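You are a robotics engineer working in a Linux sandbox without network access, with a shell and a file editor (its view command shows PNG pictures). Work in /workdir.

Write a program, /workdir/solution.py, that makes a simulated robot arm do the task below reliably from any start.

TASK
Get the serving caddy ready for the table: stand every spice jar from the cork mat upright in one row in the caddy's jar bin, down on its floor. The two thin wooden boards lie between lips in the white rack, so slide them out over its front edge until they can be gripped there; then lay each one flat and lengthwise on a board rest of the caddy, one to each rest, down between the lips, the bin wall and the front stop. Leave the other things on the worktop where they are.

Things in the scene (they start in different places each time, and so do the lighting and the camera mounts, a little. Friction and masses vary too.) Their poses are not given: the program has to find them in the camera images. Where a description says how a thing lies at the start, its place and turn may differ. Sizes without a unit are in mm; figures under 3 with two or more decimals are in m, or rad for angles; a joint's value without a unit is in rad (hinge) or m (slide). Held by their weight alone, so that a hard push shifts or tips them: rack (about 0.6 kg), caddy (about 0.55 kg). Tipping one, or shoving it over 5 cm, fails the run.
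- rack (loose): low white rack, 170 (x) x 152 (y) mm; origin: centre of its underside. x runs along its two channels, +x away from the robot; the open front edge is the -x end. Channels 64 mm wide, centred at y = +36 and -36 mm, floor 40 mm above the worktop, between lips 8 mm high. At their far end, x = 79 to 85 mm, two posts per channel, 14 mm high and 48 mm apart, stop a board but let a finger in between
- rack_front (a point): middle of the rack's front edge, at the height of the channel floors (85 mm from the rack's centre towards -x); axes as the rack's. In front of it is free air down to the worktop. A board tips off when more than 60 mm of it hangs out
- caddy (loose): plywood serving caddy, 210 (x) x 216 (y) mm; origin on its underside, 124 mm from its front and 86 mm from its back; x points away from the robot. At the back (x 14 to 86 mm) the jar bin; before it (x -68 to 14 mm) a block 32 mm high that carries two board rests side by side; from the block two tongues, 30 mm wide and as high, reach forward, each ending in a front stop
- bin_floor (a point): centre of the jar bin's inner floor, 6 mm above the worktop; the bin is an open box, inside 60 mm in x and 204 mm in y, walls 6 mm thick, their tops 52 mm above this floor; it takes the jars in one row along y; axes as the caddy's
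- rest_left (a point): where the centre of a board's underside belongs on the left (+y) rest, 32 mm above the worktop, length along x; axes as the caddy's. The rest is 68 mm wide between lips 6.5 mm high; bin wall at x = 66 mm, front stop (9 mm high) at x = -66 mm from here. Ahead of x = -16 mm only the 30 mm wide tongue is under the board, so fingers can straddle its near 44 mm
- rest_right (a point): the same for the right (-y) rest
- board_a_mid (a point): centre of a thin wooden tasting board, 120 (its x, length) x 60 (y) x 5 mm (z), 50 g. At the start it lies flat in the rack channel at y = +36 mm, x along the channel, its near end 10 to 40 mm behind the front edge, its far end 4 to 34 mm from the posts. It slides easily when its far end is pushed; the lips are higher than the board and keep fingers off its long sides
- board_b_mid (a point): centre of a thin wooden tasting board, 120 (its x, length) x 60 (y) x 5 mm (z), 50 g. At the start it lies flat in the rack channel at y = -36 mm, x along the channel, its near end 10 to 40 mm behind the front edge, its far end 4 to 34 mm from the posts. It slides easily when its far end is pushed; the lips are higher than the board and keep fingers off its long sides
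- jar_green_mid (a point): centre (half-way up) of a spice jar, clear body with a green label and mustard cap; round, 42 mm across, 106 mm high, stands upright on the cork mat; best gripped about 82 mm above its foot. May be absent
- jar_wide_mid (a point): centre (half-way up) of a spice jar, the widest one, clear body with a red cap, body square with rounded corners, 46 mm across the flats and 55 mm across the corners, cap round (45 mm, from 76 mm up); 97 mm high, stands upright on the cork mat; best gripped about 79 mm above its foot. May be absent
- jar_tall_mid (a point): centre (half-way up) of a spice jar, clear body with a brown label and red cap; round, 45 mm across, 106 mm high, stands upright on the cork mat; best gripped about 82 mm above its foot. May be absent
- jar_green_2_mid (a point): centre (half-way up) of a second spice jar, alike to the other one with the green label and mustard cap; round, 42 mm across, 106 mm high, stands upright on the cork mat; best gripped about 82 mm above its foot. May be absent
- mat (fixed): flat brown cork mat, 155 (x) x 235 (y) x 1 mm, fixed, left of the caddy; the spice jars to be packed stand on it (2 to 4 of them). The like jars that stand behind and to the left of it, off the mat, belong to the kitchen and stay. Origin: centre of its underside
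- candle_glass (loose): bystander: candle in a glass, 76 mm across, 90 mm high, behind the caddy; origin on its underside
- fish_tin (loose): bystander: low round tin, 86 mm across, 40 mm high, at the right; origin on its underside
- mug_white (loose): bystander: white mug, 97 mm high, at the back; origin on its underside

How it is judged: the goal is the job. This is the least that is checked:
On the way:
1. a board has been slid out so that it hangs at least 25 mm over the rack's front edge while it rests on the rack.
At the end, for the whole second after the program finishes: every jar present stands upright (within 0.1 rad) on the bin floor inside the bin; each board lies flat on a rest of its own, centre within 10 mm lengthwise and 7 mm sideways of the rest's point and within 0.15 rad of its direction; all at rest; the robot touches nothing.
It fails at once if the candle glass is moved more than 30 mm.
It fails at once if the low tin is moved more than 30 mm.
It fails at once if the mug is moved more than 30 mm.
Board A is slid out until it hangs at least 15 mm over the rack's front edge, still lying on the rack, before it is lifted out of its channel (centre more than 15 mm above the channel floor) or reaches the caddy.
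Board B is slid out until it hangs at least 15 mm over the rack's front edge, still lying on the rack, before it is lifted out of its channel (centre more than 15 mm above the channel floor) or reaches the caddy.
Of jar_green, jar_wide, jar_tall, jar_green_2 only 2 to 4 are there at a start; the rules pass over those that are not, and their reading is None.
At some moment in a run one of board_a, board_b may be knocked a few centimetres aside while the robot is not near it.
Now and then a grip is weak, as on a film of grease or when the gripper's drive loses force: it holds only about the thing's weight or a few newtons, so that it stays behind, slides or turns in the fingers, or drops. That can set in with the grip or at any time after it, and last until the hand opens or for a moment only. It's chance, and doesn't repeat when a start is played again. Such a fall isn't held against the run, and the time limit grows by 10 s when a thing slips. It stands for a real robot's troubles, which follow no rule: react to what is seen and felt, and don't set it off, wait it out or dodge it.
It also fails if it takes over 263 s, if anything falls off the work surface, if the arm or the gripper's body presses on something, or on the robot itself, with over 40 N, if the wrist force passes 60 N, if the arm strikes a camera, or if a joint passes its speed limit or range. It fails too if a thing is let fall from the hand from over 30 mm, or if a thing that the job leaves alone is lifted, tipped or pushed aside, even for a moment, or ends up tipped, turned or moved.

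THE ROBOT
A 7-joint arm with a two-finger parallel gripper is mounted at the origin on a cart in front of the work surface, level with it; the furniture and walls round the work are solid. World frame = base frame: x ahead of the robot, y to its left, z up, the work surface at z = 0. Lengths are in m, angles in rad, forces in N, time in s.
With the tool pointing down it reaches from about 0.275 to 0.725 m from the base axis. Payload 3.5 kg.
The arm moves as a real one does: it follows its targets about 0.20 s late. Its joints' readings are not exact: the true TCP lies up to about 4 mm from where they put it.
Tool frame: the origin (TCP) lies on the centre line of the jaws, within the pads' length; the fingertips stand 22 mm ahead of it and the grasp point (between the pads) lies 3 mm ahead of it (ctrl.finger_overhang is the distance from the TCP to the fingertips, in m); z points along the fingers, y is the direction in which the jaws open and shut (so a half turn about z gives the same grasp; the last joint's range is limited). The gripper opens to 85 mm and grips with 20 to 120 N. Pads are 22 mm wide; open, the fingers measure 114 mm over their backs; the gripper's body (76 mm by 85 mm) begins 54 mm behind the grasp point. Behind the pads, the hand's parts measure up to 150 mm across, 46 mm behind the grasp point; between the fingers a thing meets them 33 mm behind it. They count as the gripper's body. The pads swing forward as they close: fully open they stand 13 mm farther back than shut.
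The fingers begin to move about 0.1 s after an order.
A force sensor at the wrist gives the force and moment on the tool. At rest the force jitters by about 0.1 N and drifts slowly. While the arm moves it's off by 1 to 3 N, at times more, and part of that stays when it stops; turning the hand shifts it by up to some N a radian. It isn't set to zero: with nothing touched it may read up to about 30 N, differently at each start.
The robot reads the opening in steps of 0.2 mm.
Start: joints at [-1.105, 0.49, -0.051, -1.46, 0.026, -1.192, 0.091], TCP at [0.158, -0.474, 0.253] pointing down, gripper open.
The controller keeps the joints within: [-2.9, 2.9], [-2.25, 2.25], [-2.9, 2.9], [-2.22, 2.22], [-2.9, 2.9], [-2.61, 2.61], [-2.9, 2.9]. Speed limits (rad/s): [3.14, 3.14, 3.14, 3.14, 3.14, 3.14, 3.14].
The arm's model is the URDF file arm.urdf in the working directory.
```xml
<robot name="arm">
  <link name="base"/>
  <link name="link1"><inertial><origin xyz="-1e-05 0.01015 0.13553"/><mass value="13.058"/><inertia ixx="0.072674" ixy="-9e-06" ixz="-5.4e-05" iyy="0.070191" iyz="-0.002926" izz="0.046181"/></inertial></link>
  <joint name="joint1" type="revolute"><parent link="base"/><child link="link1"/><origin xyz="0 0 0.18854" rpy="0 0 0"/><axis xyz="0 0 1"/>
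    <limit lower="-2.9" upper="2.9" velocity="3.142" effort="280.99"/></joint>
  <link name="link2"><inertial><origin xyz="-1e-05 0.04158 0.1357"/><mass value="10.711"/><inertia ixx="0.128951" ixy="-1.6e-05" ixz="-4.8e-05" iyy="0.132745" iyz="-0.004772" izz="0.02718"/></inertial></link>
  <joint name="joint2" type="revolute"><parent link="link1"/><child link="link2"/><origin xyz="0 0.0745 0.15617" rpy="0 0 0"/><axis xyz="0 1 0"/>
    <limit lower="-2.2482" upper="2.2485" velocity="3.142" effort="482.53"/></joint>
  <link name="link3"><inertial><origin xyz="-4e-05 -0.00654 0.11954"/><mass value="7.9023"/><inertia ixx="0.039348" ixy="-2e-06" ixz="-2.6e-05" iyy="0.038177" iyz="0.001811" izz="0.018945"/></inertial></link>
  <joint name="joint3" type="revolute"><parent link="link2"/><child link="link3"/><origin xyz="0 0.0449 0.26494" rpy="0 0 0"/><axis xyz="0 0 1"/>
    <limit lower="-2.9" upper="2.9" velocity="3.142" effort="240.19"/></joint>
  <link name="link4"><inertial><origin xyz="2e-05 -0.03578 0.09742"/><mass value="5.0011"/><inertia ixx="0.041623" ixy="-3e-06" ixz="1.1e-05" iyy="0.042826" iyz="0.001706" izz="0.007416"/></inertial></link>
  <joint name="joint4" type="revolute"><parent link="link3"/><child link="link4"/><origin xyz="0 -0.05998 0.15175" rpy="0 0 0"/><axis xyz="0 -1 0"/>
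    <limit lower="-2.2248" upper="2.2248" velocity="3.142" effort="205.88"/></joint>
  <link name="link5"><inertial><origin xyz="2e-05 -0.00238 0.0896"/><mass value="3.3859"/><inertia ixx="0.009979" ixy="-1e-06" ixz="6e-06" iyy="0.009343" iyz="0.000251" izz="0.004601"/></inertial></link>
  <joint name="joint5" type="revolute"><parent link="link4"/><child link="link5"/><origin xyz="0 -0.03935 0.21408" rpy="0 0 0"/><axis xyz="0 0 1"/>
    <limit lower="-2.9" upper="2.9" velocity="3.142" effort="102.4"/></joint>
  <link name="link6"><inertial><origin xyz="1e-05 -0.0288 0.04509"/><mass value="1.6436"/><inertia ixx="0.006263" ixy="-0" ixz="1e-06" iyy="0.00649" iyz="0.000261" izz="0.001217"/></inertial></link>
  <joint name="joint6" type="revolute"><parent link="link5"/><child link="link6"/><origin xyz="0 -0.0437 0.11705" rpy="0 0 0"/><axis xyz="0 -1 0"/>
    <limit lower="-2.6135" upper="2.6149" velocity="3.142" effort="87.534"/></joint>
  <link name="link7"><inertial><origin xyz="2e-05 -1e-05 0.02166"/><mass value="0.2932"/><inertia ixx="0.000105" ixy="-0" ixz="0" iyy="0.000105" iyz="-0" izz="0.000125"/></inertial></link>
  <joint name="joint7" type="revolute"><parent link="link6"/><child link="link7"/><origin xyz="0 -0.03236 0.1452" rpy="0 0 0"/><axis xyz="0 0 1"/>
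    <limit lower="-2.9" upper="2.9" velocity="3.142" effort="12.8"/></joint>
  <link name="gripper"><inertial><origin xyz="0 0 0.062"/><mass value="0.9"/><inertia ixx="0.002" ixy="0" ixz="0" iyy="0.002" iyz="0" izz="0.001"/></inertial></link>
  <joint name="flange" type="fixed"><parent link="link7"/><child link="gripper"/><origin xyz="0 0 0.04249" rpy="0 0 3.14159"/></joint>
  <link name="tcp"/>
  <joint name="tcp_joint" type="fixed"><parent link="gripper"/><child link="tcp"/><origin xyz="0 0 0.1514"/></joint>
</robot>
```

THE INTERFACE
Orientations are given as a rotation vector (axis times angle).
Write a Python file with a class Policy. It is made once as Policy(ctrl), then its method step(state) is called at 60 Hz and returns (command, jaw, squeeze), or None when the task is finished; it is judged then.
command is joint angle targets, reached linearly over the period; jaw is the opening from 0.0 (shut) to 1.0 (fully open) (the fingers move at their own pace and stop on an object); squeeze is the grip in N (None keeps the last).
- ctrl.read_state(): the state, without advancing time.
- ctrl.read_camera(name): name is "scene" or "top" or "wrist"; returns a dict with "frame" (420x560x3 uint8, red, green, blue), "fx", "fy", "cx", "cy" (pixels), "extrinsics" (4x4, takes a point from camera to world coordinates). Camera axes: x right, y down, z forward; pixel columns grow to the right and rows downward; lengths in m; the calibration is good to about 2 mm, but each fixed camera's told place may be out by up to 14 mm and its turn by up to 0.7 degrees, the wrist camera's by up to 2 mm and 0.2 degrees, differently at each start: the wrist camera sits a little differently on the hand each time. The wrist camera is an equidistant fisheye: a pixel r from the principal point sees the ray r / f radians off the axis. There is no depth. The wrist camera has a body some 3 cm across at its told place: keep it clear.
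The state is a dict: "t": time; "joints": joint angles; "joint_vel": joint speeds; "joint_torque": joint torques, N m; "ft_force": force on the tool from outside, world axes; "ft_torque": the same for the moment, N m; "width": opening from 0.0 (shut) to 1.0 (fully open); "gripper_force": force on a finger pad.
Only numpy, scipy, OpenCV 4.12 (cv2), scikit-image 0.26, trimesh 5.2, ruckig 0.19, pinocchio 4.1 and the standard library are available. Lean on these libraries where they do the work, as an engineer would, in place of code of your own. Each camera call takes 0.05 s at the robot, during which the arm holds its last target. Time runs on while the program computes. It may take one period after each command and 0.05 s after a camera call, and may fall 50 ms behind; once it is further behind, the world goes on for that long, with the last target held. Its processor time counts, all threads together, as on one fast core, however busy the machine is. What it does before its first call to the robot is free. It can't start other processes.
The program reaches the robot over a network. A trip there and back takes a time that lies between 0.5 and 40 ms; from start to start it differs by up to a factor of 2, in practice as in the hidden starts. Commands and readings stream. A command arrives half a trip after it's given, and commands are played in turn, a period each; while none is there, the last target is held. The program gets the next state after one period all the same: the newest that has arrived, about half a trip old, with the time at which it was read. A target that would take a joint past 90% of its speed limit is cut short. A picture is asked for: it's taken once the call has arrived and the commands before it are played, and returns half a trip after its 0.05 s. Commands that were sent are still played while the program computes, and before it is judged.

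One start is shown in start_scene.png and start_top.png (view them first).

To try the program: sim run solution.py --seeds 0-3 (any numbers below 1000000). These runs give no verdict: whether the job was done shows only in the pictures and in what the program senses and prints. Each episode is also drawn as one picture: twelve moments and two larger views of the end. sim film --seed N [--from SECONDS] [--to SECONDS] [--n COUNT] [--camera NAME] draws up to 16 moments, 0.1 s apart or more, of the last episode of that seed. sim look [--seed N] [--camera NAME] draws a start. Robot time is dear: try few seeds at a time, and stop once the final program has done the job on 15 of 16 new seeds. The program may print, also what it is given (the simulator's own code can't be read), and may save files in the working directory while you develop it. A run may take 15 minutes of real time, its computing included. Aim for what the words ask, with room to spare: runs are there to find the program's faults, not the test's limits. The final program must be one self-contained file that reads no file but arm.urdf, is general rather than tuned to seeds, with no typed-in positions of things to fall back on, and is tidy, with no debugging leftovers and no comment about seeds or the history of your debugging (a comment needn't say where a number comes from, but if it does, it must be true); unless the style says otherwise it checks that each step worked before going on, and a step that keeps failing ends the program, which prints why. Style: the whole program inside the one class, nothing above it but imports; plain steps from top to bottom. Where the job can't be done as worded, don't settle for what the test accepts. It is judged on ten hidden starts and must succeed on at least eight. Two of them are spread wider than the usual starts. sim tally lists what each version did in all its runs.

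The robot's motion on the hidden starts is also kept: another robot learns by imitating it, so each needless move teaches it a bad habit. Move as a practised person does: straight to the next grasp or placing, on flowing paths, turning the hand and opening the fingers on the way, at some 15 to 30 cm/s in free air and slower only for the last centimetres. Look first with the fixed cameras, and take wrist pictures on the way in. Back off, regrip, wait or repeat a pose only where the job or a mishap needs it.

View /workdir/start_scene.png

View /workdir/start_top.png

```bash
cd /workdir; ls -la; sim --help; sim run --help; sim film --help; sim look --help; nproc; python -V; cat arm.urdf | head -60
```

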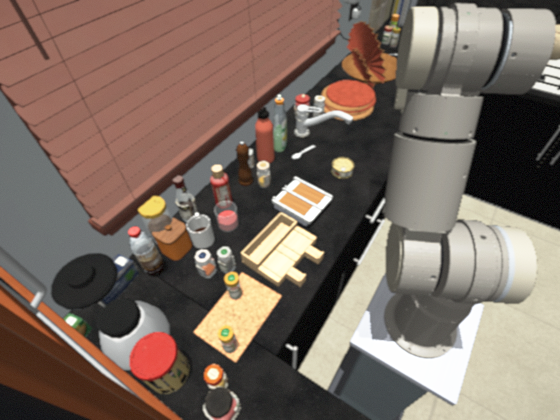

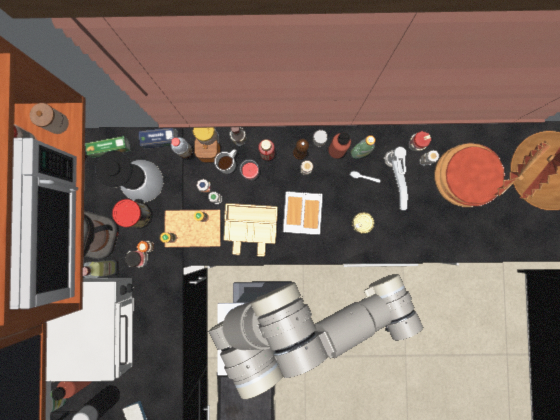

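```text
total 752
drwxr-xr-x  3 agent agent   4096 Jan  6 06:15 .
drwxr-xr-x 23 root  root    4096 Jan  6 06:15 ..
-rw-r--r--  1 agent agent   3506 Jan  1  1970 arm.urdf
drwxr-xr-x  2 agent agent   4096 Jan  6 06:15 pics
-rw-r--r--  1 agent agent 376307 Jan  1  1970 start_scene.png
-rw-r--r--  1 agent agent 372992 Jan  1  1970 start_top.png
usage: sim [-h] {run,look,film,tally} ...

positional arguments:
  {run,look,film,tally}

options:
  -h, --help            show this help message and exit
usage: sim run [-h] [--seeds SEEDS] [--film] program

positional arguments:
  program

options:
  -h, --help     show this help message and exit
  --seeds SEEDS
  --film
usage: sim film [-h] [--seed SEED] [--from START] [--to STOP] [--n N]
                [--camera CAMERA]

options:
  -h, --help       show this help message and exit
  --seed SEED
  --from START
  --to STOP
  --n N
  --camera CAMERA
usage: sim look [-h] [--seed SEED] [--camera CAMERA]

options:
  -h, --help       show this help message and exit
  --seed SEED
  --camera CAMERA
4
Python 3.13.15
<robot name="arm">
  <link name="base"/>
  <link name="link1"><inertial><origin xyz="-1e-05 0.01015 0.13553"/><mass value="13.058"/><inertia ixx="0.072674" ixy="-9e-06" ixz="-5.4e-05" iyy="0.070191" iyz="-0.002926" izz="0.046181"/></inertial></link>
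  <joint name="joint1" type="revolute"><parent link="base"/><child link="link1"/><origin xyz="0 0 0.18854" rpy="0 0 0"/><axis xyz="0 0 1"/>
    <limit lower="-2.9" upper="2.9" velocity="3.142" effort="280.99"/></joint>
  <link name="link2"><inertial><origin xyz="-1e-05 0.04158 0.1357"/><mass value="10.711"/><inertia ixx="0.128951" ixy="-1.6e-05" ixz="-4.8e-05" iyy="0.132745" iyz="-0.004772" izz="0.02718"/></inertial></link>
  <joint name="joint2" type="revolute"><parent link="link1"/><child link="link2"/><origin xyz="0 0.0745 0.15617" rpy="0 0 0"/><axis xyz="0 1 0"/>
    <limit lower="-2.2482" upper="2.2485" velocity="3.142" effort="482.53"/></joint>
  <link name="link3"><inertial><origin xyz="-4e-05 -0.00654 0.11954"/><mass value="7.9023"/><inertia ixx="0.039348" ixy="-2e-06" ixz="-2.6e-05" iyy="0.038177" iyz="0.001811" izz="0.018945"/></inertial></link>
  <joint name="joint3" type="revolute"><parent link="link2"/><child link="link3"/><origin xyz="0 0.0449 0.26494" rpy="0 0 0"/><axis xyz="0 0 1"/>
    <limit lower="-2.9" upper="2.9" velocity="3.142" effort="240.19"/></joint>
  <link name="link4"><inertial><origin xyz="2e-05 -0.03578 0.09742"/><mass value="5.0011"/><inertia ixx="0.041623" ixy="-3e-06" ixz="1.1e-05" iyy="0.042826" iyz="0.001706" izz="0.007416"/></inertial></link>
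  <joint name="joint4" type="revolute"><parent link="link3"/><child link="link4"/><origin xyz="0 -0.05998 0.15175" rpy="0 0 0"/><axis xyz="0 -1 0"/>
    <limit lower="-2.2248" upper="2.2248" velocity="3.142" effort="205.88"/></joint>
  <link name="link5"><inertial><origin xyz="2e-05 -0.00238 0.0896"/><mass value="3.3859"/><inertia ixx="0.009979" ixy="-1e-06" ixz="6e-06" iyy="0.009343" iyz="0.000251" izz="0.004601"/></inertial></link>
  <joint name="joint5" type="revolute"><parent link="link4"/><child link="link5"/><origin xyz="0 -0.03935 0.21408" rpy="0 0 0"/><axis xyz="0 0 1"/>
    <limit lower="-2.9" upper="2.9" velocity="3.142" effort="102.4"/></joint>
  <link name="link6"><inertial><origin xyz="1e-05 -0.0288 0.04509"/><mass value="1.6436"/><inertia ixx="0.006263" ixy="-0" ixz="1e-06" iyy="0.00649" iyz="0.000261" izz="0.001217"/></inertial></link>
  <joint name="joint6" type="revolute"><parent link="link5"/><child link="link6"/><origin xyz="0 -0.0437 0.11705" rpy="0 0 0"/><axis xyz="0 -1 0"/>
    <limit lower="-2.6135" upper="2.6149" velocity="3.142" effort="87.534"/></joint>
  <link name="link7"><inertial><origin xyz="2e-05 -1e-05 0.02166"/><mass value="0.2932"/><inertia ixx="0.000105" ixy="-0" ixz="0" iyy="0.000105" iyz="-0" izz="0.000125"/></inertial></link>
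  <joint name="joint7" type="revolute"><parent link="link6"/><child link="link7"/><origin xyz="0 -0.03236 0.1452" rpy="0 0 0"/><axis xyz="0 0 1"/>
    <limit lower="-2.9" upper="2.9" velocity="3.142" effort="12.8"/></joint>
  <link name="gripper"><inertial><origin xyz="0 0 0.062"/><mass value="0.9"/><inertia ixx="0.002" ixy="0" ixz="0" iyy="0.002" iyz="0" izz="0.001"/></inertial></link>
  <joint name="flange" type="fixed"><parent link="link7"/><child link="gripper"/><origin xyz="0 0 0.04249" rpy="0 0 3.14159"/></joint>
  <link name="tcp"/>
  <joint name="tcp_joint" type="fixed"><parent link="gripper"/><child link="tcp"/><origin xyz="0 0 0.1514"/></joint>
</robot>
```

```bash
cd /workdir; mkdir -p dev data; cat > dev/cap0.py <<'E'
import numpy as np, pickle, time
class Policy:
    def __init__(s, ctrl):
        s.c=ctrl
        print([a for a in dir(ctrl) if not a.startswith('_')], ctrl.finger_overhang)
        st=ctrl.read_state(); print(st)
        d={n:ctrl.read_camera(n) for n in ('scene','top','wrist')}
        for n in d: print(n,{k:v for k,v in d[n].items() if k!='frame'})
        d['st']=st
        pickle.dump(d,open('data/s_%d.pkl'%int(time.time()*1000),'wb'))
    def step(s,state): return None
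E
time sim run dev/cap0.py --seeds 0-1; ls data pics; sim look --seed 0 --camera wrist
```

```text
seed 0: ran (1.45 s)
  peaks (forces smoothed over 0.04 s; joint_speed as a share of its limit): {'wrist_N': 0.06, 'joint_speed': 0.0}
  printed:
    ['PlanningError', 'finger_overhang', 'read_camera', 'read_state'] 0.022
    {'t': 0.0, 'joints': array([-1.10459193,  0.48994483, -0.0489142 , -1.46661653,  0.02670586,
           -1.19229917,  0.09110795]), 'joint_vel': array([-1.40323142e-03, -1.53086345e-03, -1.30167515e-03,  2.34395287e-06,
            1.46086698e-03,  4.37686743e-03,  2.50980973e-05]), 'joint_torque': array([-2.29167980e-01, -7.54456121e+01, -7.43061409e+00,  2.29693268e+01,
           -1.97901469e+00, -1.43994084e-02,  4.04361407e-02]), 'ft_force': array([  7.36342218,  14.27398852, -23.91667999]), 'ft_torque': array([ 0.47156372, -0.02159086,  0.13013556]), 'gripper_force': 0.0, 'width': 0.9995316159250586}
    scene {'fx': 343.04659480775456, 'fy': 343.04659480775456, 'cx': 282.9620927209798, 'cy': 208.52274118818053, 'extrinsics': array([[-0.88216008, -0.35205305,  0.31281342,  0.12532627],
           [-0.4706907 ,  0.68111024, -0.56083787,  0.53913927],
           [-0.01561574, -0.64198715, -0.76655636,  0.97399074],
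           [ 0.        ,  0.        ,  0.        ,  1.        ]])}
    top {'fx': 459.99114071000395, 'fy': 459.99114071000395, 'cx': 278.3974006428633, 'cy': 213.47622012018812, 'extrinsics': array([[-3.00106579e-03, -9.98476018e-01,  5.51056662e-02,
             4.34571926e-01],
           [-9.99995423e-01,  2.97534169e-03, -5.48849687e-04,
            -9.70735870e-02],
           [ 3.84055064e-04, -5.51070611e-02, -9.98480378e-01,
             1.96599133e+00],
           [ 0.00000000e+00,  0.00000000e+00,  0.00000000e+00,
             1.00000000e+00]])}
    wrist {'fx': 345.0052715219794, 'fy': 345.0052715219794, 'cx': 280.81600522536513, 'cy': 212.39082086945757, 'extrinsics': array([[-0.94866945, -0.30360196, -0.08861226,  0.19092745],
           [-0.31626591,  0.90936205,  0.27025273, -0.53684402],
           [-0.00146863,  0.28440555, -0.95870294,  0.37080734],
           [ 0.        ,  0.        ,  0.        ,  1.        ]])}
seed 1: ran (1.45 s)
  peaks (forces smoothed over 0.04 s; joint_speed as a share of its limit): {'wrist_N': 0.06, 'joint_speed': 0.0}
  printed:
    ['PlanningError', 'finger_overhang', 'read_camera', 'read_state'] 0.022
    {'t': 0.0, 'joints': array([-1.10458677,  0.48994956, -0.0489214 , -1.46662167,  0.02670732,
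           -1.19228552,  0.09109775]), 'joint_vel': array([-0.00098548, -0.00046993,  0.00414866,  0.00247372,  0.00181946,
            0.00220843,  0.00084354]), 'joint_torque': array([-2.23291045e-01, -7.54018822e+01, -7.40959149e+00,  2.30213825e+01,
           -1.94006058e+00,  2.39596702e-03,  3.97514469e-02]), 'ft_force': array([  2.15919819, -13.5211883 ,  -6.16490224]), 'ft_torque': array([ 0.0360321 , -0.0178981 ,  0.03328775]), 'gripper_force': 0.0, 'width': 0.9995316159250586}
    scene {'fx': 343.04659480775456, 'fy': 343.04659480775456, 'cx': 282.9620927209798, 'cy': 208.52274118818053, 'extrinsics': array([[-0.85244658, -0.39611295,  0.34121747,  0.1449583 ],
           [-0.52277059,  0.65424904, -0.54650627,  0.55986088],
           [-0.00676299, -0.64424586, -0.76478856,  0.9689982 ],
           [ 0.        ,  0.        ,  0.        ,  1.        ]])}
    top {'fx': 459.99114071000395, 'fy': 459.99114071000395, 'cx': 278.3974006428633, 'cy': 213.47622012018812, 'extrinsics': array([[-1.90268248e-02, -9.99067973e-01,  3.87448689e-02,
             4.24453945e-01],
           [-9.99815534e-01,  1.91141101e-02,  1.88360859e-03,
            -1.04744307e-01],
           [-2.62242671e-03, -3.87018828e-02, -9.99247360e-01,
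             1.95515562e+00],
           [ 0.00000000e+00,  0.00000000e+00,  0.00000000e+00,
             1.00000000e+00]])}
    wrist {'fx': 345.0052715219794, 'fy': 345.0052715219794, 'cx': 280.81600522536513, 'cy': 212.39082086945757, 'extrinsics': array([[-0.94866945, -0.30360196, -0.08861226,  0.19092812],
           [-0.31626591,  0.90936205,  0.27025273, -0.53684397],
           [-0.00146863,  0.28440555, -0.95870294,  0.37081003],
           [ 0.        ,  0.        ,  0.        ,  1.        ]])}
2 run
data:
s_1799216158289.pkl
s_1799216158300.pkl

pics:
picture: /workdir/pics/look_1.png

real	0m9.838s
user	0m0.035s
sys	0m0.004s
```

```bash
cd /workdir; rm data/*; sed -i '/print/d' dev/cap0.py; sed -i 's/        d=/        st=ctrl.read_state()\n        d=/' dev/cap0.py; sed -i "s/int(time.time()\*1000)/int(abs(st['ft_force'][0])*1e6)/" dev/cap0.py; cat dev/cap0.py; for s in 0 1 2 3 4 5 6 7 8 9 10 11; do sim run dev/cap0.py --seeds $s >/dev/null; mv data/s_*.pkl data/start$s.pkl; done; ls data pics
cat > dev/v0.py <<'E'
import pickle,cv2,numpy as np
T=[];S=[]
for s in range(12):
    d=pickle.load(open(f'data/start{s}.pkl','rb'))
    T.append(cv2.resize(d['top']['frame'][140:290,130:380],None,fx=2.4,fy=2.4,interpolation=cv2.INTER_CUBIC))
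    S.append(cv2.resize(d['scene']['frame'][140:390,150:400],None,fx=2,fy=2,interpolation=cv2.INTER_CUBIC))
cv2.imwrite('pics/T.png',np.vstack([np.hstack(T[i:i+3]) for i in range(0,12,3)])[...,::-1])
cv2.imwrite('pics/S.png',np.vstack([np.hstack(S[i:i+4]) for i in range(0,12,4)])[...,::-1])
E
python dev/v0.py
```

View /workdir/pics/look_1.png

View /workdir/pics/T.png

View /workdir/pics/S.png

```text
import numpy as np, pickle, time
class Policy:
    def __init__(s, ctrl):
        s.c=ctrl
        st=ctrl.read_state()
        d={n:ctrl.read_camera(n) for n in ('scene','top','wrist')}
        d['st']=st
        pickle.dump(d,open('data/s_%d.pkl'%int(abs(st['ft_force'][0])*1e6),'wb'))
    def step(s,state): return None
data:
start0.pkl
start1.pkl
start10.pkl
start11.pkl
start2.pkl
start3.pkl
start4.pkl
start5.pkl
start6.pkl
start7.pkl
start8.pkl
start9.pkl

pics:
look_1.png
```

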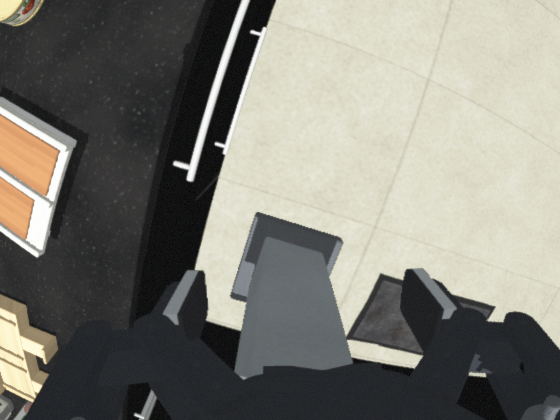

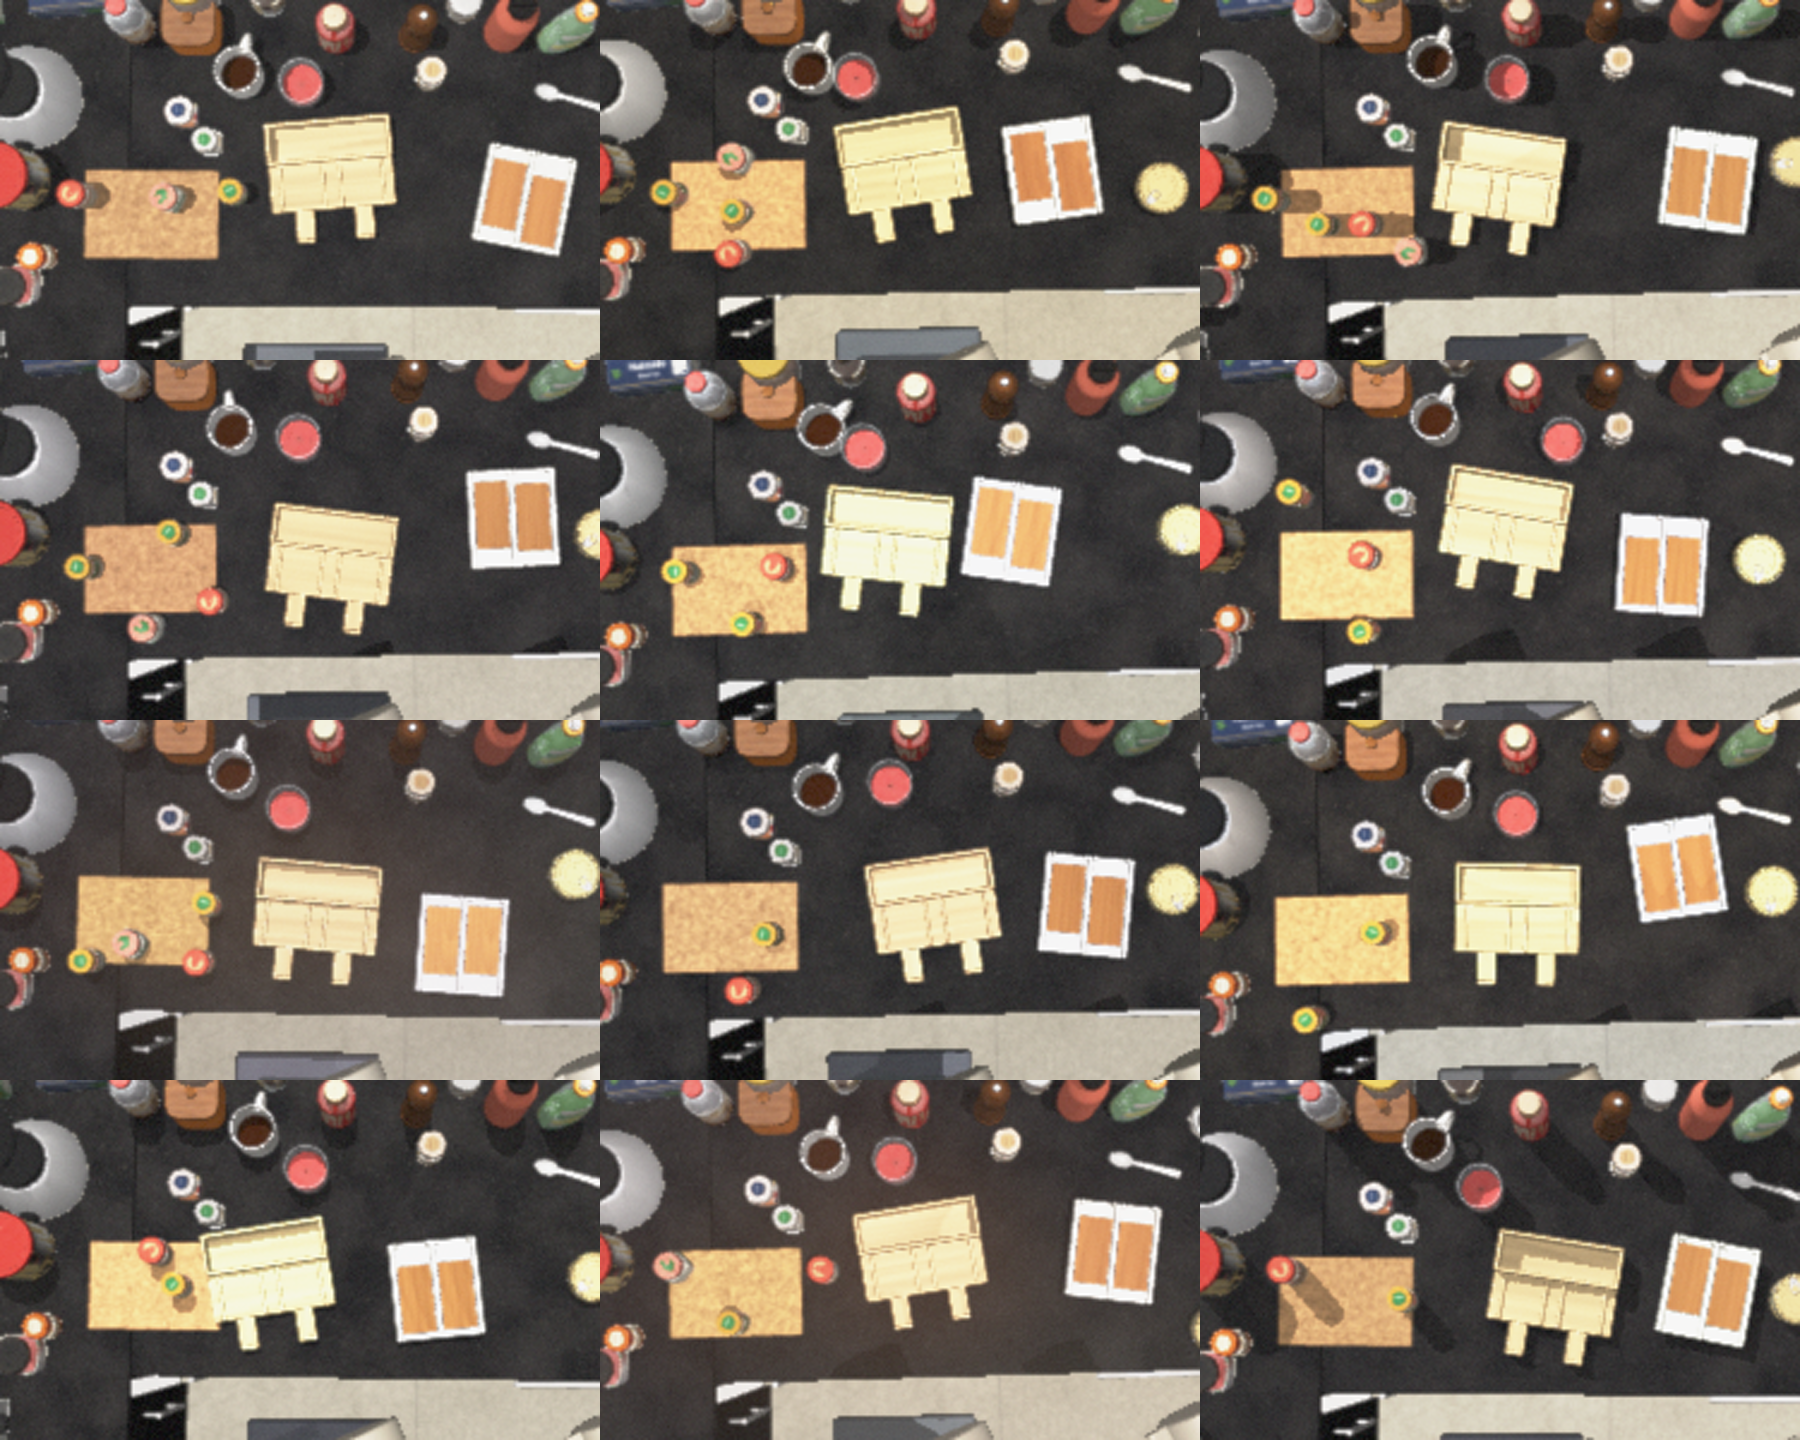

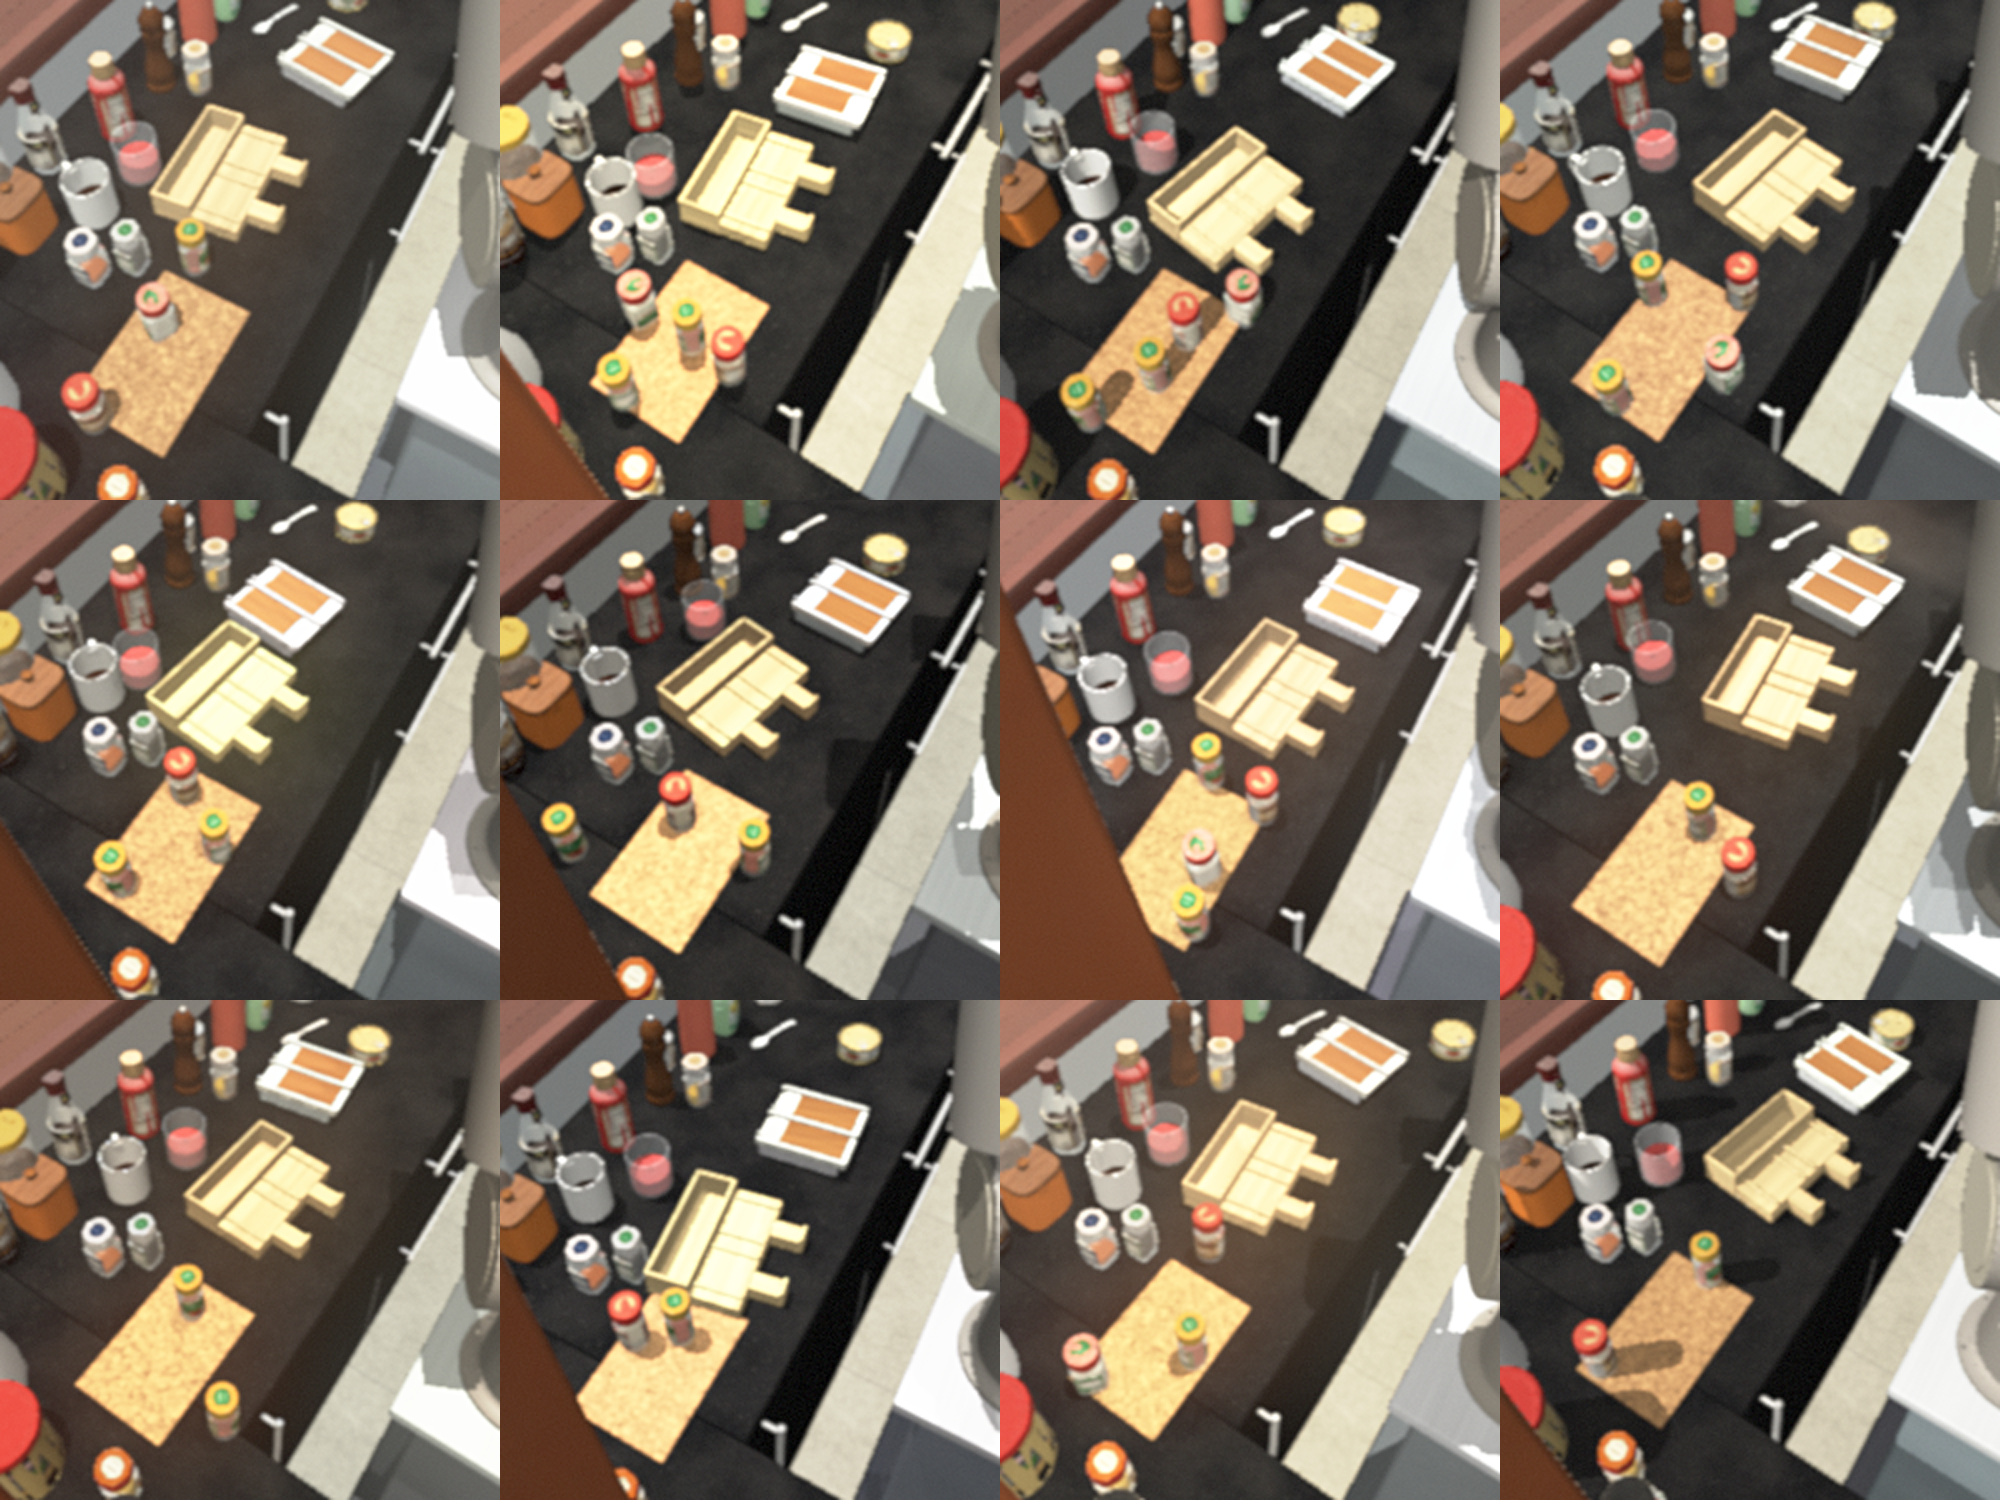

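```bash
cd /workdir; cat > dev/v1.py <<'E'
import pickle,cv2,numpy as np, pinocchio as pin
np.set_printoptions(precision=4,suppress=True)
m=pin.buildModelFromUrdf('arm.urdf');D=m.createData();f=m.getFrameId('tcp')
d=pickle.load(open('data/start0.pkl','rb'))
pin.framesForwardKinematics(m,D,d['st']['joints']);T=D.oMf[f].homogeneous;print(T);print(np.linalg.inv(T)@d['wrist']['extrinsics'])
out=[]
for s in (5,9):
    d=pickle.load(open(f'data/start{s}.pkl','rb'));c=d['top']
    X,Y=np.meshgrid(np.arange(.95,.15,-.001),np.arange(.85,-.65,-.001),indexing='ij')
    P=np.stack([X,Y,0*X+.05],-1);E=c['extrinsics'];p=(P-E[:3,3])@E[:3,:3]
    u=(p[...,0]/p[...,2]*c['fx']+c['cx']).astype('f4');v=(p[...,1]/p[...,2]*c['fy']+c['cy']).astype('f4')
    im=cv2.remap(c['frame'],u,v,cv2.INTER_CUBIC)
    for x in np.arange(.2,.95,.1): r=int((.95-x)*1000);im[r,::4]=255;cv2.putText(im,'%.1f'%x,(0,r),0,.5,(0,255,255))
    for y in np.arange(-.6,.85,.1): r=int((.85-y)*1000);im[::4,r]=255;cv2.putText(im,'%.1f'%y,(r,790),0,.5,(0,255,255))
    out.append(im)
cv2.imwrite('pics/a.png',np.vstack(out)[...,::-1])
W=[pickle.load(open(f'data/start{s}.pkl','rb'))['wrist']['frame'][230:420,100:540] for s in range(12)]
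cv2.imwrite('pics/b.png',np.vstack([np.hstack(W[i:i+3]) for i in range(0,12,3)])[...,::-1])
E
python dev/v1.py
```

View /workdir/pics/a.png

View /workdir/pics/b.png

```text
[[ 0.3164 -0.9486 -0.0011  0.1576]
 [-0.9486 -0.3164  0.0068 -0.4715]
 [-0.0068 -0.0011 -1.      0.251 ]
 [ 0.      0.      0.      1.    ]]
[[-0.0001 -0.9606 -0.2779  0.0718]
 [ 1.     -0.     -0.0004 -0.0111]
 [ 0.0003 -0.2779  0.9606 -0.1202]
 [ 0.      0.      0.      1.    ]]
```

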